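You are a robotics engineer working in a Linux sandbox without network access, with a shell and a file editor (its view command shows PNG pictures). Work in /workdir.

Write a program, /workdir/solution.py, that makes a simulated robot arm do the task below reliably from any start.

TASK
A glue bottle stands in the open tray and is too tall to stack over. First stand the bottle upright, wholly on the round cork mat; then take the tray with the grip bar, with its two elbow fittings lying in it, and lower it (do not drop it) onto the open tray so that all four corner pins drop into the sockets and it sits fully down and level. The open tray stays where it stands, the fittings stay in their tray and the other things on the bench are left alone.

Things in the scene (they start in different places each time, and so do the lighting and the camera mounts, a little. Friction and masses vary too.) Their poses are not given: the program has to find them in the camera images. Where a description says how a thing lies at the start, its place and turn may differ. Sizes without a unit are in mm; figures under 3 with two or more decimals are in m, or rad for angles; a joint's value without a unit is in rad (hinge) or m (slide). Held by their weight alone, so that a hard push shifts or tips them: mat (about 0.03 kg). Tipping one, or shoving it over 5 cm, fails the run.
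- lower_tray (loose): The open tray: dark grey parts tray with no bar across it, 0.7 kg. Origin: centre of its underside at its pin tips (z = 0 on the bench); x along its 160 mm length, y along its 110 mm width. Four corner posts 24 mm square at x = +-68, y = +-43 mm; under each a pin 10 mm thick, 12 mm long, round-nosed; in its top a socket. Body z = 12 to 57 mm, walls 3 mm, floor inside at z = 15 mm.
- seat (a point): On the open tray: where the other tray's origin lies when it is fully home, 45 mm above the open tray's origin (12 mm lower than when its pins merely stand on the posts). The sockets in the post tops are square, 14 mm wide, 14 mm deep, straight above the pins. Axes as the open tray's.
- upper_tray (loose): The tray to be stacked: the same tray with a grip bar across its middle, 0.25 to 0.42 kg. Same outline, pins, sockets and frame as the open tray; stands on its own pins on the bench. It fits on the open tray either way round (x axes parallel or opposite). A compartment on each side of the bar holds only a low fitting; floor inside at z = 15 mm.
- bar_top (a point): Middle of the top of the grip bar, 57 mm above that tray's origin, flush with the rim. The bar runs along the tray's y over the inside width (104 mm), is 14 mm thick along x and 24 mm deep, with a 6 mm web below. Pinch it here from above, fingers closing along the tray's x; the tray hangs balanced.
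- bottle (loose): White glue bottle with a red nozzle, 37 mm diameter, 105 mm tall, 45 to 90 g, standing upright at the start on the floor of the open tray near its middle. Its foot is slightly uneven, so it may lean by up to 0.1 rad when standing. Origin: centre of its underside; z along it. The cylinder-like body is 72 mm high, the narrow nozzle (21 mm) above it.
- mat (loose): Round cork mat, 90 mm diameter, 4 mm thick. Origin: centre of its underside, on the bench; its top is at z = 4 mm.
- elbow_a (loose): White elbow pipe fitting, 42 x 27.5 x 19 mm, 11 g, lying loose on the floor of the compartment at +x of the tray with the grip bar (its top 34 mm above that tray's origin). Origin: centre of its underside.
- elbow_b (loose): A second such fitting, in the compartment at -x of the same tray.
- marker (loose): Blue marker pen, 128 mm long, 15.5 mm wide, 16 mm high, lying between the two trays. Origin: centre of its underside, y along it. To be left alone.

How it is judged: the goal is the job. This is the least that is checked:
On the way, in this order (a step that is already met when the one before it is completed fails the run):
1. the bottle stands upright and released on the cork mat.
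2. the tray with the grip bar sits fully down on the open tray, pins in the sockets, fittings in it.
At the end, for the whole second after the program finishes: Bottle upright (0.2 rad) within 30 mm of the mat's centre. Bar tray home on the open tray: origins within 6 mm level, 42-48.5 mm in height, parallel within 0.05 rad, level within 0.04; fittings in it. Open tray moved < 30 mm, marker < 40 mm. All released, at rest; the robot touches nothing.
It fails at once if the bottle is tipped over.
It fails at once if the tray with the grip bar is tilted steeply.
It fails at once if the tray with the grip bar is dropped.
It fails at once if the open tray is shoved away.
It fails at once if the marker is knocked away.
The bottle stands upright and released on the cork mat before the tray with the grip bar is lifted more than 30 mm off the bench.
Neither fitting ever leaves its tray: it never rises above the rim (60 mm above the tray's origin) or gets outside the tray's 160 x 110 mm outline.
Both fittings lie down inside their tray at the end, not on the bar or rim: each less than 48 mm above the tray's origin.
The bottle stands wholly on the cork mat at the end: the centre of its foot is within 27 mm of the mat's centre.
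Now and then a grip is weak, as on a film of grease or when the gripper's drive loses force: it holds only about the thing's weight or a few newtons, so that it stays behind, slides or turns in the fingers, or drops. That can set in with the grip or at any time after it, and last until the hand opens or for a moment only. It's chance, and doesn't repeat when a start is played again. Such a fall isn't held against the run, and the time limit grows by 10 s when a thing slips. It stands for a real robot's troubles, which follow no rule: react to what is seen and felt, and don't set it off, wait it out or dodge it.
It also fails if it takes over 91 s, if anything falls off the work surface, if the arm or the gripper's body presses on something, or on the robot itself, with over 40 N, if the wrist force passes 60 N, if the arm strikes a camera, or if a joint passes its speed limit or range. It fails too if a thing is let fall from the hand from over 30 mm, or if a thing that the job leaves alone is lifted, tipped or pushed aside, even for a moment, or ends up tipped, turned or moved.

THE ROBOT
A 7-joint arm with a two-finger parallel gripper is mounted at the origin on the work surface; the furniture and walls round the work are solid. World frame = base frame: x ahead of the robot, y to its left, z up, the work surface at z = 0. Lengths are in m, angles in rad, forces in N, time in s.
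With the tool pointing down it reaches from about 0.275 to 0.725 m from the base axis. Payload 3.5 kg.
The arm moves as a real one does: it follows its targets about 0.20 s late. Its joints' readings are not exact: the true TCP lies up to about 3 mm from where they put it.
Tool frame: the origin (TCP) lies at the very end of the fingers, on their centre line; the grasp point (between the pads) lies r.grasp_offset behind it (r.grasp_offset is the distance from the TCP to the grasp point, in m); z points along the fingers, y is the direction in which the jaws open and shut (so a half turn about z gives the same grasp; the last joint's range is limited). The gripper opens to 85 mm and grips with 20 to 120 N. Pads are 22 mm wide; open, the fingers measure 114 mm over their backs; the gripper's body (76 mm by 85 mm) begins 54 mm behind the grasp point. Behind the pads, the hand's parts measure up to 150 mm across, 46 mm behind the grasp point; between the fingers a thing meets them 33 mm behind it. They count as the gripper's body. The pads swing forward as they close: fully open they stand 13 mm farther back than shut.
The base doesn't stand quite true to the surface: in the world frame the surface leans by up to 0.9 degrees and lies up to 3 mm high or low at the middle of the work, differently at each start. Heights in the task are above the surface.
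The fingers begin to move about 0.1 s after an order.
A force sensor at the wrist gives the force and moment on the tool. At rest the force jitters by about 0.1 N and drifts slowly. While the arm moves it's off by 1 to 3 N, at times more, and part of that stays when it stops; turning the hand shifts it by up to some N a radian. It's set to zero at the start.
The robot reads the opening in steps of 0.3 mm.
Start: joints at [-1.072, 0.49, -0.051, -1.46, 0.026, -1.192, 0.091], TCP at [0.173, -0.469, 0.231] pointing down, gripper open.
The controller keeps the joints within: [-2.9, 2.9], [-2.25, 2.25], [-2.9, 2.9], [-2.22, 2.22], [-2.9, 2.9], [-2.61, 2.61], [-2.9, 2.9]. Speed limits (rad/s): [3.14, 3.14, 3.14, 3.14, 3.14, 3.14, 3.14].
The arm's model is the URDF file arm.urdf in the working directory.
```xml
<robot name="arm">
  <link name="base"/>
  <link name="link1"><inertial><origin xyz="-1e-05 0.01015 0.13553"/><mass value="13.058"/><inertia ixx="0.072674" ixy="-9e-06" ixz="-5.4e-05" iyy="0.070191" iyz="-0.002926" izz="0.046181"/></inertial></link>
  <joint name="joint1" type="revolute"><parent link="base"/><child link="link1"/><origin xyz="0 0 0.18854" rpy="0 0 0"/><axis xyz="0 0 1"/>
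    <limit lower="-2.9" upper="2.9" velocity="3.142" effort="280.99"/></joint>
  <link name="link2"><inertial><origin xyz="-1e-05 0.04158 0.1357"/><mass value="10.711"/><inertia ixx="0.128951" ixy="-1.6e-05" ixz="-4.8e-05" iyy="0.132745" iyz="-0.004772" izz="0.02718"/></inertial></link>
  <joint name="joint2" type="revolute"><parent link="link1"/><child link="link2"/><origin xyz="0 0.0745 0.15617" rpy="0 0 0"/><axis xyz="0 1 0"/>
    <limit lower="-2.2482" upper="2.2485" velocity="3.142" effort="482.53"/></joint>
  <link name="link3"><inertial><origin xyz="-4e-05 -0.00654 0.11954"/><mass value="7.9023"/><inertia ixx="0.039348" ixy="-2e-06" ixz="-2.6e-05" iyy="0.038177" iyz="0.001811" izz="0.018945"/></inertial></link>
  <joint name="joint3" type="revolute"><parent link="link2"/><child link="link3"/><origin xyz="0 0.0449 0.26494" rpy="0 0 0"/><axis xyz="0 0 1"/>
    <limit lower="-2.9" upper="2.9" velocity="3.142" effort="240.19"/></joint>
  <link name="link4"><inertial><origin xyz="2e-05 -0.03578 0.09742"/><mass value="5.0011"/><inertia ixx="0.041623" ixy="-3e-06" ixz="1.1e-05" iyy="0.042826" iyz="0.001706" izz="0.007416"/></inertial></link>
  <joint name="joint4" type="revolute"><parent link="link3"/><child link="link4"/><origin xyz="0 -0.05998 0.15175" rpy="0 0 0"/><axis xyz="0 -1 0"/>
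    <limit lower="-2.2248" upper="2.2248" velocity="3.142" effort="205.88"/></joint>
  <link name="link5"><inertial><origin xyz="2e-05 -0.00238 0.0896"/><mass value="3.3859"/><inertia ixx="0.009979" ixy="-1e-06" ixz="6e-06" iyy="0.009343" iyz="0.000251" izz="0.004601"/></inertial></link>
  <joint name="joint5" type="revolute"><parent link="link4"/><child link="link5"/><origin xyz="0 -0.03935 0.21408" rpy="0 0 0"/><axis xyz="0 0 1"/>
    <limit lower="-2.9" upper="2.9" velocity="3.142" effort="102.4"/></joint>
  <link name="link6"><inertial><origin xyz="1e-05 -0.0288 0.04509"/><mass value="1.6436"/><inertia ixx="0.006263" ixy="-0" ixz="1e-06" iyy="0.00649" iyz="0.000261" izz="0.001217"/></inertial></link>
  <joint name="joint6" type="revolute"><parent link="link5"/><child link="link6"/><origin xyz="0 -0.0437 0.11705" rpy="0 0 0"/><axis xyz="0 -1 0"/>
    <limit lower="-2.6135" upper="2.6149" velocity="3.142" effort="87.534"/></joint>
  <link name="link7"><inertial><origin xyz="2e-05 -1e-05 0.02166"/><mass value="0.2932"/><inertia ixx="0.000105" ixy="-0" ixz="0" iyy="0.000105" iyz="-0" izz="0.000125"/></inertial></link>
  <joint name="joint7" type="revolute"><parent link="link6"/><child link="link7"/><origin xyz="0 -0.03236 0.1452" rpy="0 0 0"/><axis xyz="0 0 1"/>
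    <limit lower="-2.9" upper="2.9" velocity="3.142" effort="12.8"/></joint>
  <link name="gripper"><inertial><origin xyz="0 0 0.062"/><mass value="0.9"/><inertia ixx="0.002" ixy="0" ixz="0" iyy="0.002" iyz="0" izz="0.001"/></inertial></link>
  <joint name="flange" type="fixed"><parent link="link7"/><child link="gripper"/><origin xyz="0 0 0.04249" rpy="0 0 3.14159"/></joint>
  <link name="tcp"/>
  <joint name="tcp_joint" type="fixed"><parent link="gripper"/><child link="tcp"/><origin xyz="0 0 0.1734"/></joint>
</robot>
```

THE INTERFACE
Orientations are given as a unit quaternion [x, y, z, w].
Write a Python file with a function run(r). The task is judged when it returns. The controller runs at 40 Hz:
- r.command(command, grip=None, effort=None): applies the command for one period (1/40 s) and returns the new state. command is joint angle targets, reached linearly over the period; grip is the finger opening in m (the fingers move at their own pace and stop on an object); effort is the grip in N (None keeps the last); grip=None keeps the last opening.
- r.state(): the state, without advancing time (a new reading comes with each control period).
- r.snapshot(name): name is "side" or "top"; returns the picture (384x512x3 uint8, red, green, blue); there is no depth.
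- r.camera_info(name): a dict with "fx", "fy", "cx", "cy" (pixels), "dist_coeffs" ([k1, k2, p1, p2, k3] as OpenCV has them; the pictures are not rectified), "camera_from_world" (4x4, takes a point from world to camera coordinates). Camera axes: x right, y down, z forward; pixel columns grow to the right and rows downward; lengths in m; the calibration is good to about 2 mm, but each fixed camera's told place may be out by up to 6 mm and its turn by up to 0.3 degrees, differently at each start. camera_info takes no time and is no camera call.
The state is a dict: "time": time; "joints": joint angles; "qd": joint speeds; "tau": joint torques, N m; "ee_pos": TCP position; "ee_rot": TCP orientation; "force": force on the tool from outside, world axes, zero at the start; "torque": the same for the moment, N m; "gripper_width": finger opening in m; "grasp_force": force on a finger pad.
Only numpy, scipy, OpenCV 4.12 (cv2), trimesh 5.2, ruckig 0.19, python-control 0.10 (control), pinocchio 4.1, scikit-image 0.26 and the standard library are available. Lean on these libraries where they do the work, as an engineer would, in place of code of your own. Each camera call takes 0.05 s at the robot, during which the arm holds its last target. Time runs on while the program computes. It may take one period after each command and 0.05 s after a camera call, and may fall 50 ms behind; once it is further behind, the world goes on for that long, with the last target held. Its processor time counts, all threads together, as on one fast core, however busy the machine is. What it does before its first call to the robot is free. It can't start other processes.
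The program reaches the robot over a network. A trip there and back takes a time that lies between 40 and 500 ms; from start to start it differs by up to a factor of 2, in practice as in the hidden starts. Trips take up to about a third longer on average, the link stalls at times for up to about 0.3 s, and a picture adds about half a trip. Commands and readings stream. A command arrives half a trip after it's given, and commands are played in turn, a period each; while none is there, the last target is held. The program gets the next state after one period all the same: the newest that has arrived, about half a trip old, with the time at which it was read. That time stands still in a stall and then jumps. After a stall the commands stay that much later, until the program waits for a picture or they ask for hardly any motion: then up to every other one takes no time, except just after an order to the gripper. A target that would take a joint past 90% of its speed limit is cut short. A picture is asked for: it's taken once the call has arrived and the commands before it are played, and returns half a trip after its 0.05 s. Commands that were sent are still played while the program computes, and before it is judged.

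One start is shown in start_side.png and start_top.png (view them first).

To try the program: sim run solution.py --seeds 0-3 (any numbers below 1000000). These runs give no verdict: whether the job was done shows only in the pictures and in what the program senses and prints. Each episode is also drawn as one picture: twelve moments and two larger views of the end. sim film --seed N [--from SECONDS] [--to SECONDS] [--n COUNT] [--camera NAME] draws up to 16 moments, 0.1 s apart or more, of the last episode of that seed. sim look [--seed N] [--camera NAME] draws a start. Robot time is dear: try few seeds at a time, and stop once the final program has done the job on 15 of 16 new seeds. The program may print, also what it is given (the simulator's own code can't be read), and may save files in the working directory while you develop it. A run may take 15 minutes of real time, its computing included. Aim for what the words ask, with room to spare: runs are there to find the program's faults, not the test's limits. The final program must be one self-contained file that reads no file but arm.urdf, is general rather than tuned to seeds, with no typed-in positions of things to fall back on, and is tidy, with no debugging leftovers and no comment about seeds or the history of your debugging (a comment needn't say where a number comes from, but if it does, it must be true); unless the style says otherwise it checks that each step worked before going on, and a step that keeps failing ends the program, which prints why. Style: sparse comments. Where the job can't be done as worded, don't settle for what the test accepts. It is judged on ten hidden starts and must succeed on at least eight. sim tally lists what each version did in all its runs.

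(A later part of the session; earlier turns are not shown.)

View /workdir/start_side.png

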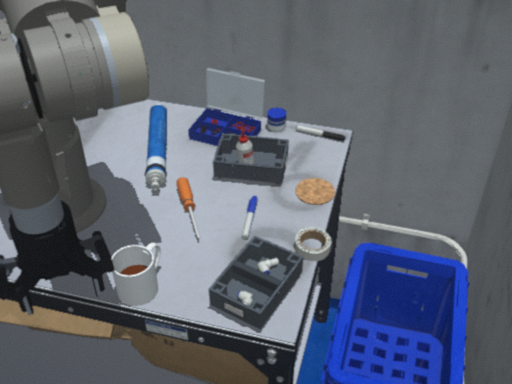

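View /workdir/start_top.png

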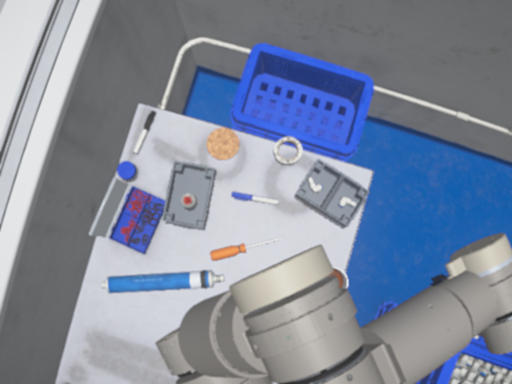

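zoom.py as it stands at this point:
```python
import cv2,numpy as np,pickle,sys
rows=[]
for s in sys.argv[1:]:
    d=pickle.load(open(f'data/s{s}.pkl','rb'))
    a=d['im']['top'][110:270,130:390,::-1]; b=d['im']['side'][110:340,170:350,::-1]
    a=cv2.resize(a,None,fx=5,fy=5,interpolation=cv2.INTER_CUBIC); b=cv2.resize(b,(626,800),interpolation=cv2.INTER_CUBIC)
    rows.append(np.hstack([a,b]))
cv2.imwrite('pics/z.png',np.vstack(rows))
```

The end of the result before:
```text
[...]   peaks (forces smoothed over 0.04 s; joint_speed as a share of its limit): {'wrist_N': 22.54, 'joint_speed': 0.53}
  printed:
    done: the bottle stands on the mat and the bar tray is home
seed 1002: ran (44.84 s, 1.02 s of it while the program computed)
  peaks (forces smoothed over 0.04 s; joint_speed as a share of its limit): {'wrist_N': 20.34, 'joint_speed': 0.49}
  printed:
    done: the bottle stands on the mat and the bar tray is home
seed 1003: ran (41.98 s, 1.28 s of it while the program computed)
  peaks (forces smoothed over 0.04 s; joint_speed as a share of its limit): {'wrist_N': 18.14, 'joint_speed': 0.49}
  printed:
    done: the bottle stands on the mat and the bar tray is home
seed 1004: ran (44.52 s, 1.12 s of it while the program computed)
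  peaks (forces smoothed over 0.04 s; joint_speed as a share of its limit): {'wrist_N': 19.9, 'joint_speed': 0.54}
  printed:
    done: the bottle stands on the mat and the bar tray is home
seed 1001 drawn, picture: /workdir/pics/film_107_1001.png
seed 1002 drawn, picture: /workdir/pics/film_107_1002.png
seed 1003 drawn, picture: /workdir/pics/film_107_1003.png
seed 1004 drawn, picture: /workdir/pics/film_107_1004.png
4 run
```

```bash
cd /workdir; cat > ends.py <<'E'
import cv2,numpy as np,glob,sys,os
t=[]
for s in sys.argv[1:]:
    im=cv2.imread(max(glob.glob(f'pics/film_*_{s}.png'),key=os.path.getmtime))[675:]
    a=cv2.resize(im[100:330,120:460],(636,430),interpolation=cv2.INTER_CUBIC); b=cv2.resize(im[120:400,810:1030],(338,430),interpolation=cv2.INTER_CUBIC)
    b=((b/255.)**.7*255).astype(np.uint8); x=np.hstack([a,b]); cv2.putText(x,s,(5,25),0,.8,(0,255,255),2); t.append(x)
if len(t)%2: t.append(t[0]*0)
cv2.imwrite('pics/z.png',np.vstack([np.hstack(t[i:i+2]) for i in range(0,len(t),2)]))
E
sim run solution.py --seeds 1005-1008 | grep -v drawn; python3 ends.py $(seq 1001 1008)
```

View /workdir/pics/z.png

```text
seed 1005: ran (57.34 s, 1.03 s of it while the program computed)
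  peaks (forces smoothed over 0.04 s; joint_speed as a share of its limit): {'wrist_N': 17.5, 'joint_speed': 0.6}
  printed:
    the grip on the bottle gave way while carrying
    done: the bottle stands on the mat and the bar tray is home
seed 1006: ran (49.32 s, 1.4 s of it while the program computed)
  peaks (forces smoothed over 0.04 s; joint_speed as a share of its limit): {'wrist_N': 17.52, 'joint_speed': 0.51}
  printed:
    the grip on the bottle gave way while lifting
    done: the bottle stands on the mat and the bar tray is home
seed 1007: ran (46.86 s, 1.04 s of it while the program computed)
  peaks (forces smoothed over 0.04 s; joint_speed as a share of its limit): {'wrist_N': 22.74, 'joint_speed': 0.57}
  printed:
    done: the bottle stands on the mat and the bar tray is home
seed 1008: ran (54.28 s, 1.2 s of it while the program computed)
  peaks (forces smoothed over 0.04 s; joint_speed as a share of its limit): {'wrist_N': 23.04, 'joint_speed': 0.53}
  printed:
    the grip on the tray gave way while lifting
    done: the bottle stands on the mat and the bar tray is home
4 run
```

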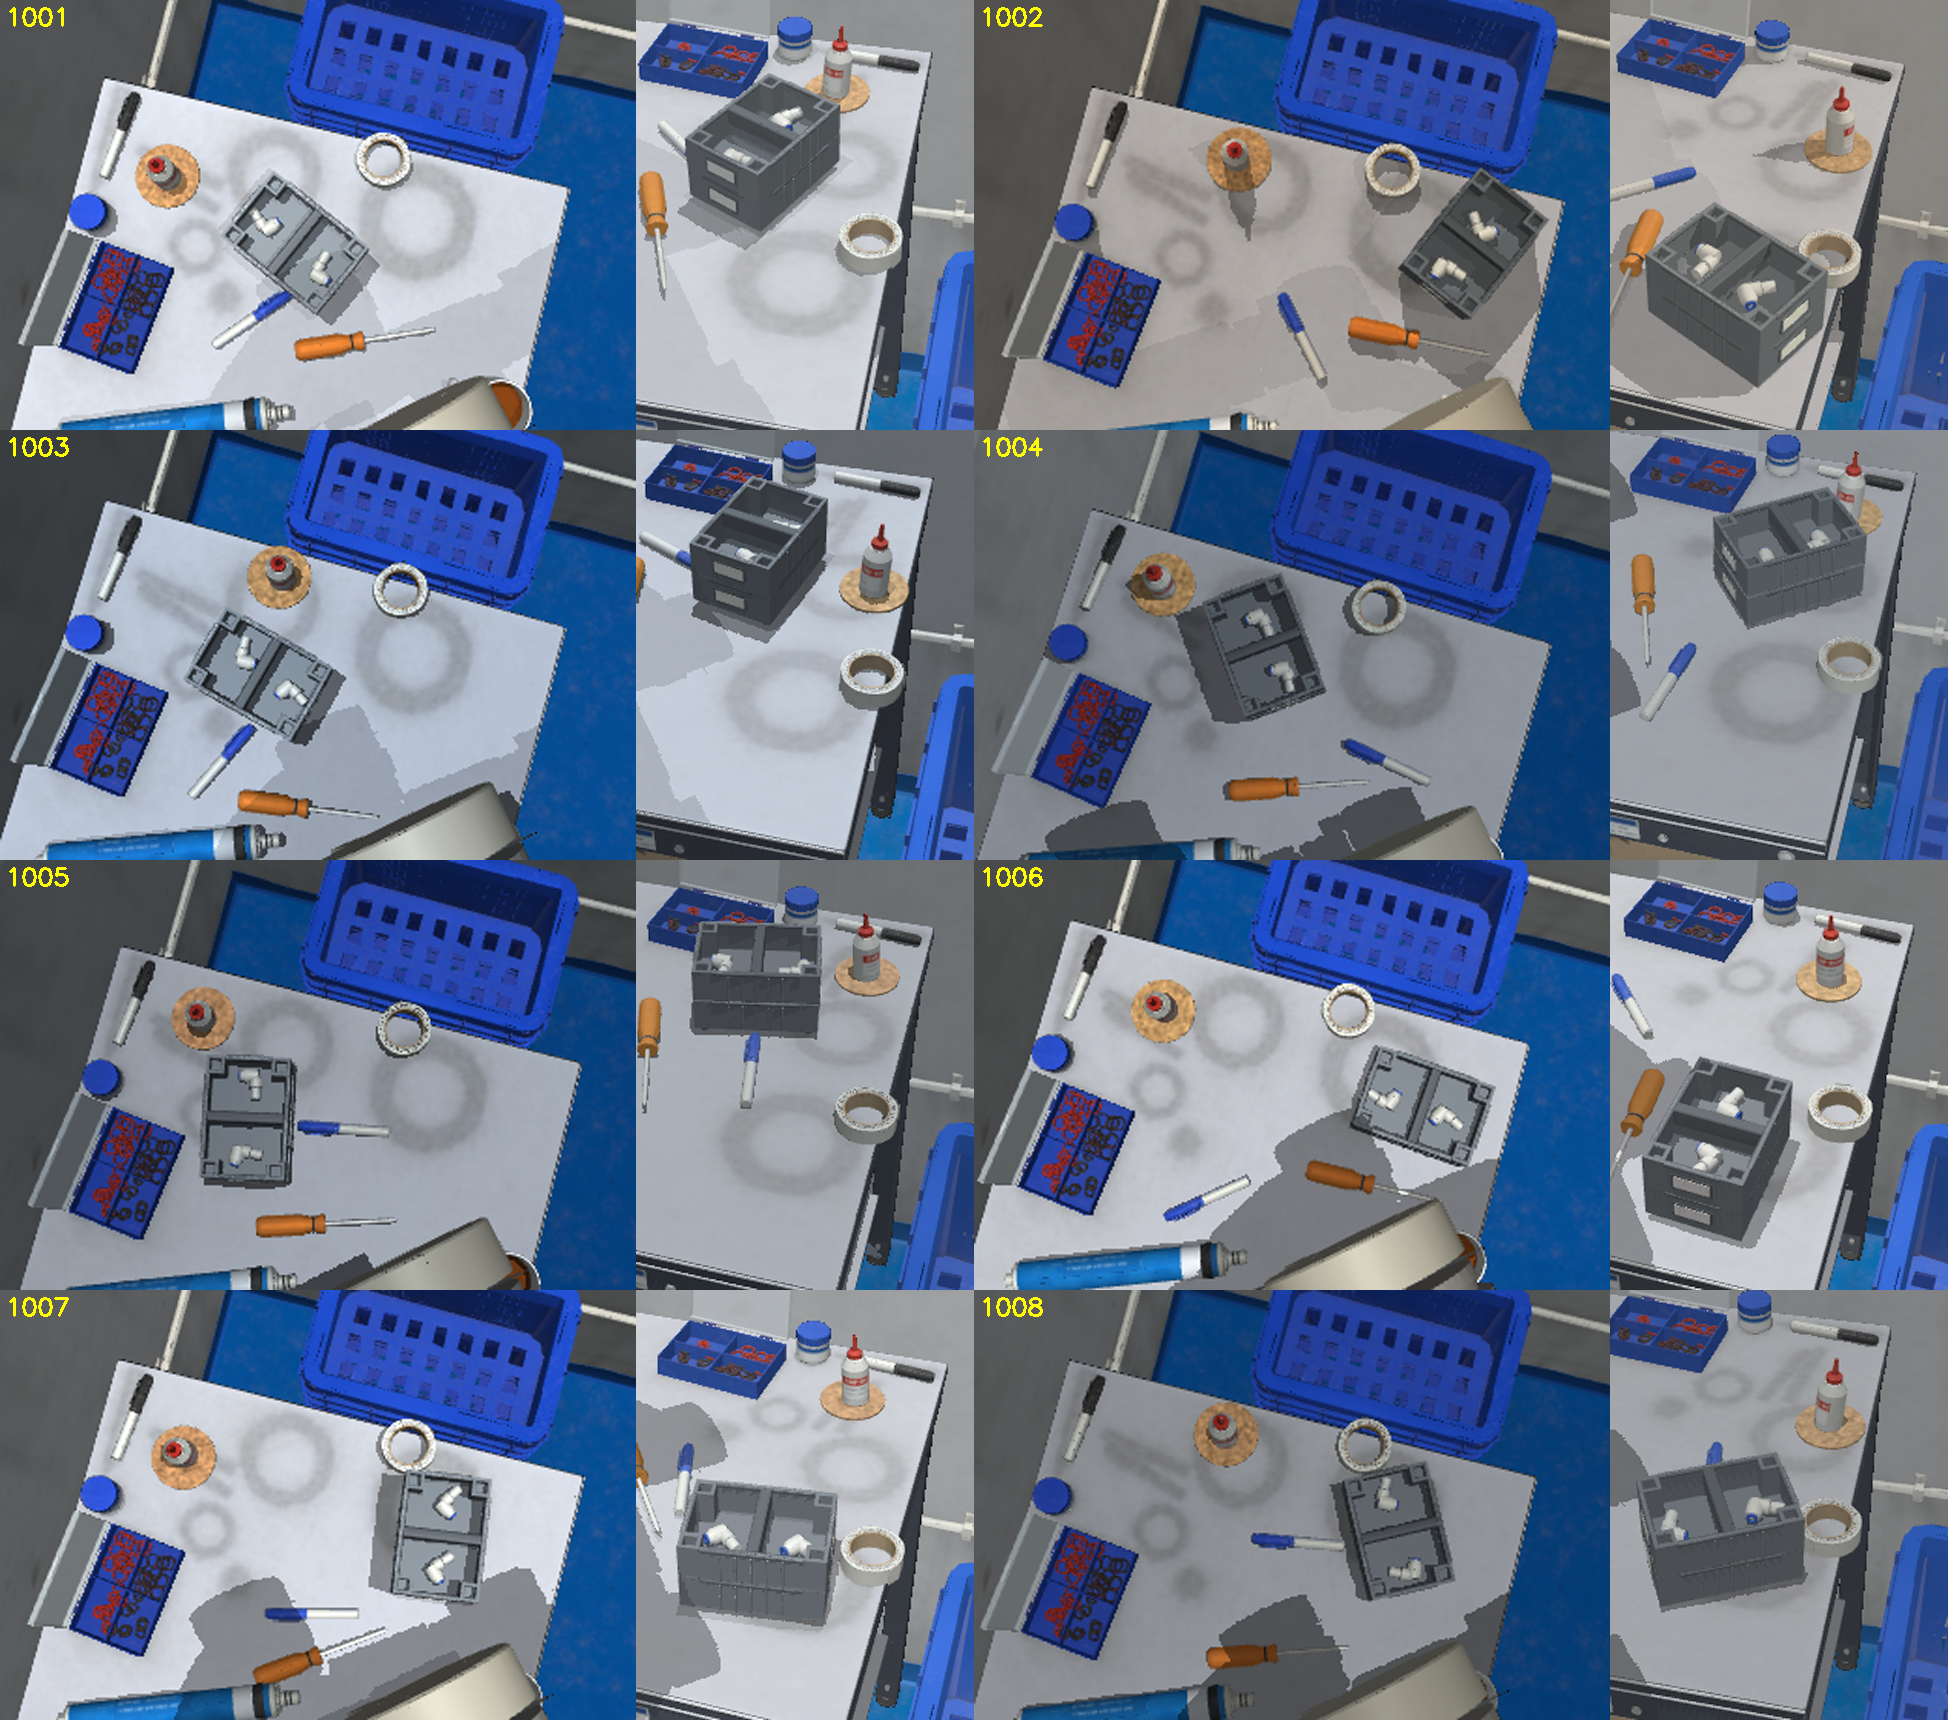

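```bash
cd /workdir; sim film --seed 1005 --from 10 --to 18 --n 12; sim run solution.py --seeds 1009-1012 | grep -v drawn; sim run solution.py --seeds 1013-1016 | grep -v drawn; python3 ends.py $(seq 1009 1016); sim tally solution.py | tail -3; ls pics/part*
```

View /workdir/pics/z.png

```text
picture: /workdir/pics/part_1_1005.png
seed 1009: ran (43.28 s, 1.01 s of it while the program computed)
  peaks (forces smoothed over 0.04 s; joint_speed as a share of its limit): {'wrist_N': 18.73, 'joint_speed': 0.53}
  printed:
    done: the bottle stands on the mat and the bar tray is home
seed 1010: ran (44.93 s, 1.4 s of it while the program computed)
  peaks (forces smoothed over 0.04 s; joint_speed as a share of its limit): {'wrist_N': 18.28, 'joint_speed': 0.59}
  printed:
    the grip on the tray gave way while carrying
    done: the bottle stands on the mat and the bar tray is home
seed 1011: ran (42.93 s, 1.02 s of it while the program computed)
  peaks (forces smoothed over 0.04 s; joint_speed as a share of its limit): {'wrist_N': 23.29, 'joint_speed': 0.49}
  printed:
    done: the bottle stands on the mat and the bar tray is home
seed 1012: ran (58.36 s, 0.91 s of it while the program computed)
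  peaks (forces smoothed over 0.04 s; joint_speed as a share of its limit): {'wrist_N': 21.41, 'joint_speed': 0.56}
  printed:
    the grip on the bottle gave way while lifting
    the grip on the bottle gave way while lifting
    the grip on the bottle gave way while lifting
    done: the bottle stands on the mat and the bar tray is home
4 run
seed 1013: ran (41.44 s, 0.99 s of it while the program computed)
  peaks (forces smoothed over 0.04 s; joint_speed as a share of its limit): {'wrist_N': 19.31, 'joint_speed': 0.47}
  printed:
    done: the bottle stands on the mat and the bar tray is home
seed 1014: ran (46.94 s, 1.27 s of it while the program computed)
  peaks (forces smoothed over 0.04 s; joint_speed as a share of its limit): {'wrist_N': 25.4, 'joint_speed': 0.56}
  printed:
    done: the bottle stands on the mat and the bar tray is home
seed 1015: ran (47.05 s, 1.1 s of it while the program computed)
  peaks (forces smoothed over 0.04 s; joint_speed as a share of its limit): {'wrist_N': 25.33, 'joint_speed': 0.71}
  printed:
    done: the bottle stands on the mat and the bar tray is home
seed 1016: ran (43.94 s, 1.23 s of it while the program computed)
  peaks (forces smoothed over 0.04 s; joint_speed as a share of its limit): {'wrist_N': 20.07, 'joint_speed': 0.54}
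  printed:
    done: the bottle stands on the mat and the bar tray is home
4 run
version 11, dev.py: 2 runs, on seeds 7,16; peak wrist force 21 N, highest fall 43 mm, largest shift of a thing to be left alone 15 mm
version 12, dev.py: 3 runs, on seeds 50,70,79; peak wrist force 22 N, highest fall 0 mm, largest shift of a thing to be left alone 0 mm
version 13, solution.py as it stands: 16 runs, on seeds 1001-1016; peak wrist force 25 N, highest fall 0 mm, largest shift of a thing to be left alone 1 mm
pics/part_0_8.png
pics/part_1_1005.png
```

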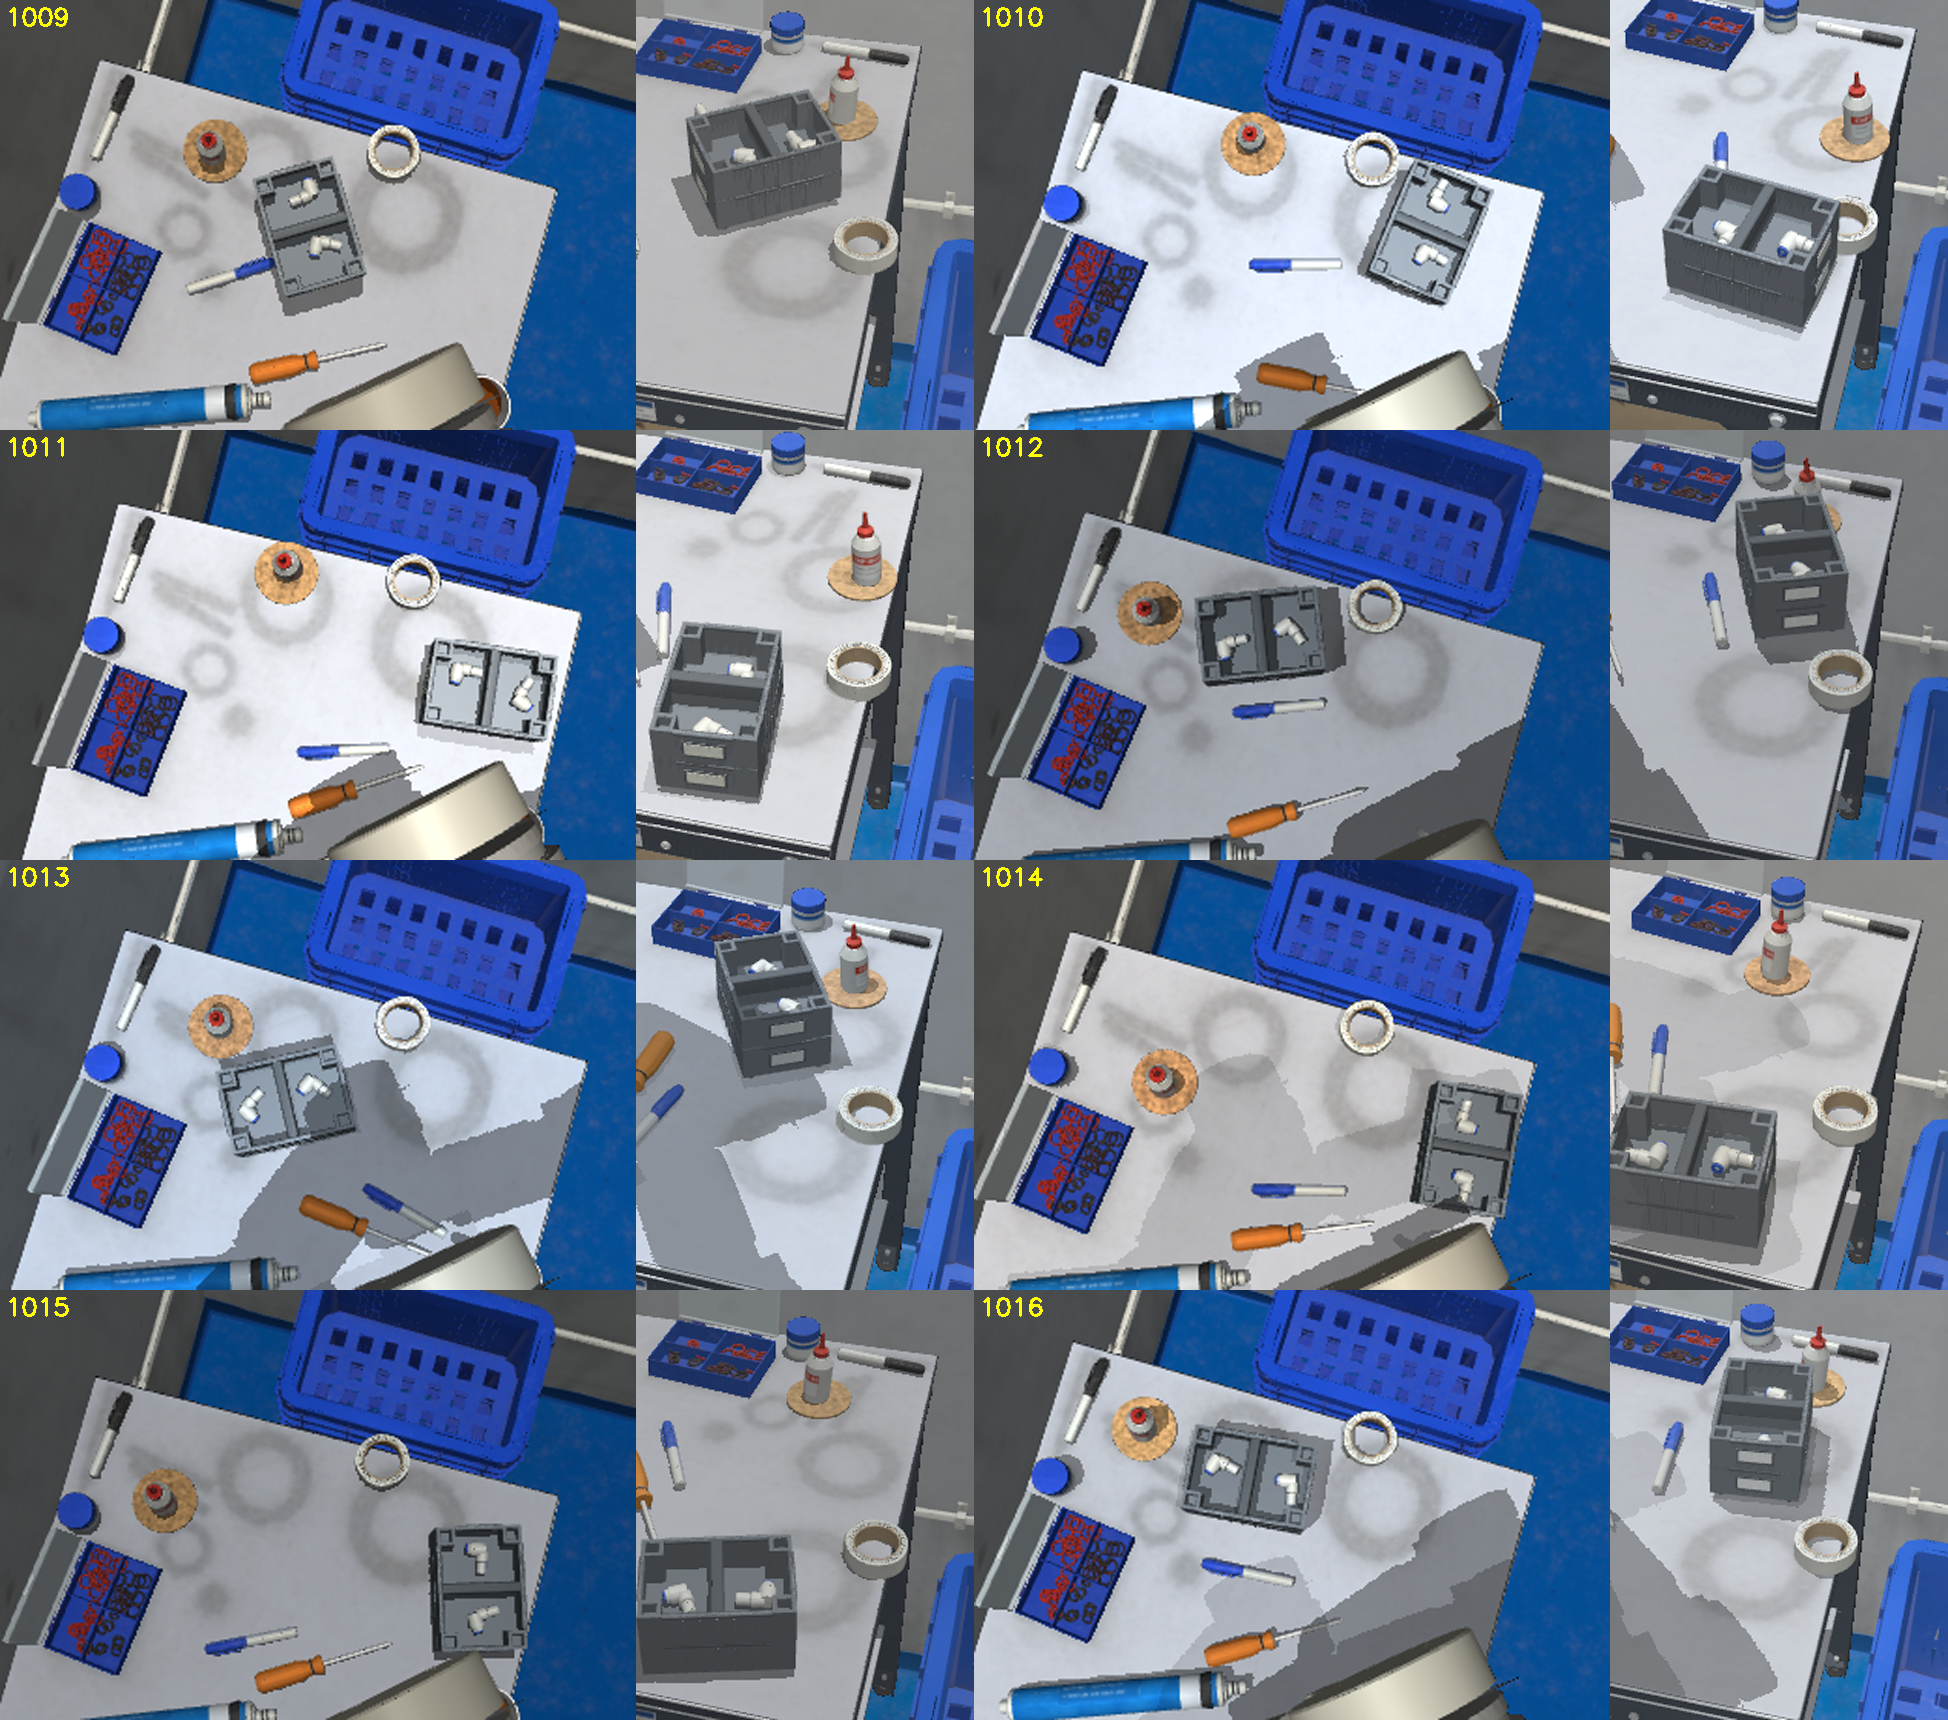

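View /workdir/pics/part_1_1005.png

```bash
cd /workdir; mkdir -p dev; mv t[0-9]*.py part_*.py dev.py inj*.py ex1.* probe.* v1.py vis.py zoom.py rp.py lg.py program.py ends.py *.sh *.pkl last.log data runs looks dev/ 2>/dev/null; rm -rf __pycache__; ls; wc -l solution.py; grep -nE "seed|pickle|open\(|debug" solution.py; grep -n "#" solution.py | grep -v -- "-----"; sim tally | tail -2
```

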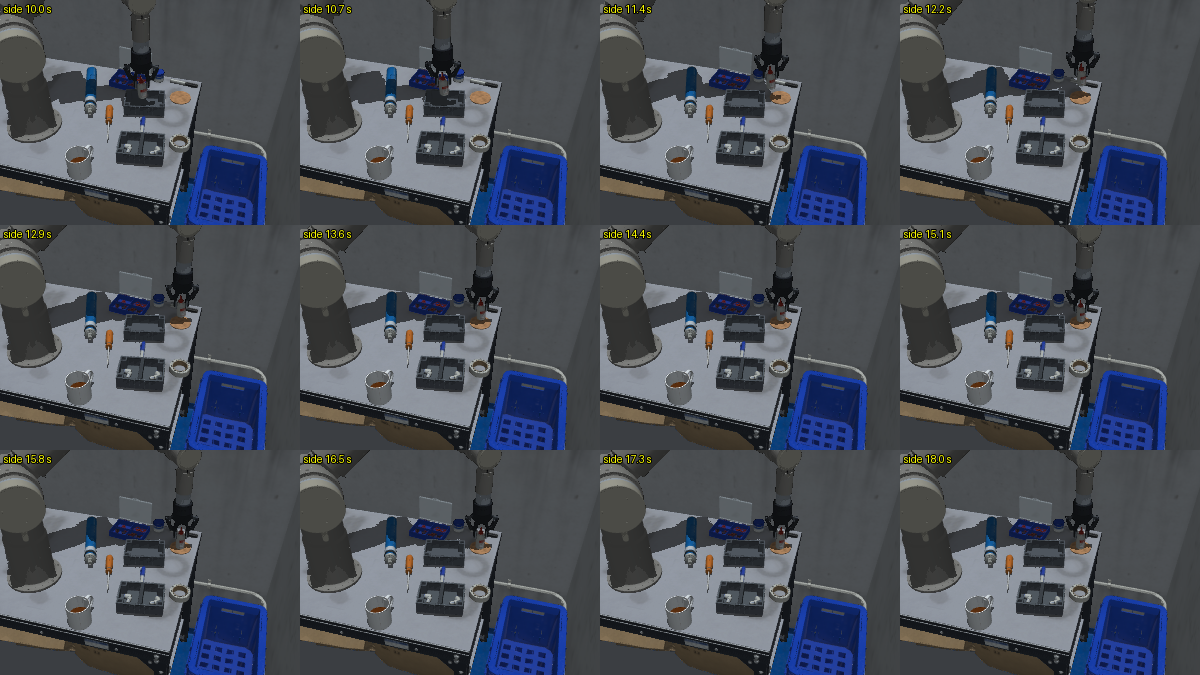

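```text
arm.urdf
dev
pics
solution.py
start_side.png
start_top.png
996 solution.py
123:FINE = 5  # drawings are made this many times finer than the pictures
223:            # Leave out the bottle, the fittings and the labels, but not the sunlit rim.
614:        # To this camera a tray that has sunk in the fingers looks the same as one that is nearer.
818:                # Tilted towards the side camera, the fingers show in both pictures.
892:            # The touchdown measures the bench's slope better than the cameras can.
961:                # It looks right, so go by the way the sockets' edges push on the pins' noses.
version 12, dev.py: 3 runs, on seeds 50,70,79; peak wrist force 22 N, highest fall 0 mm, largest shift of a thing to be left alone 0 mm
version 13, solution.py as it stands: 16 runs, on seeds 1001-1016; peak wrist force 25 N, highest fall 0 mm, largest shift of a thing to be left alone 1 mm
```

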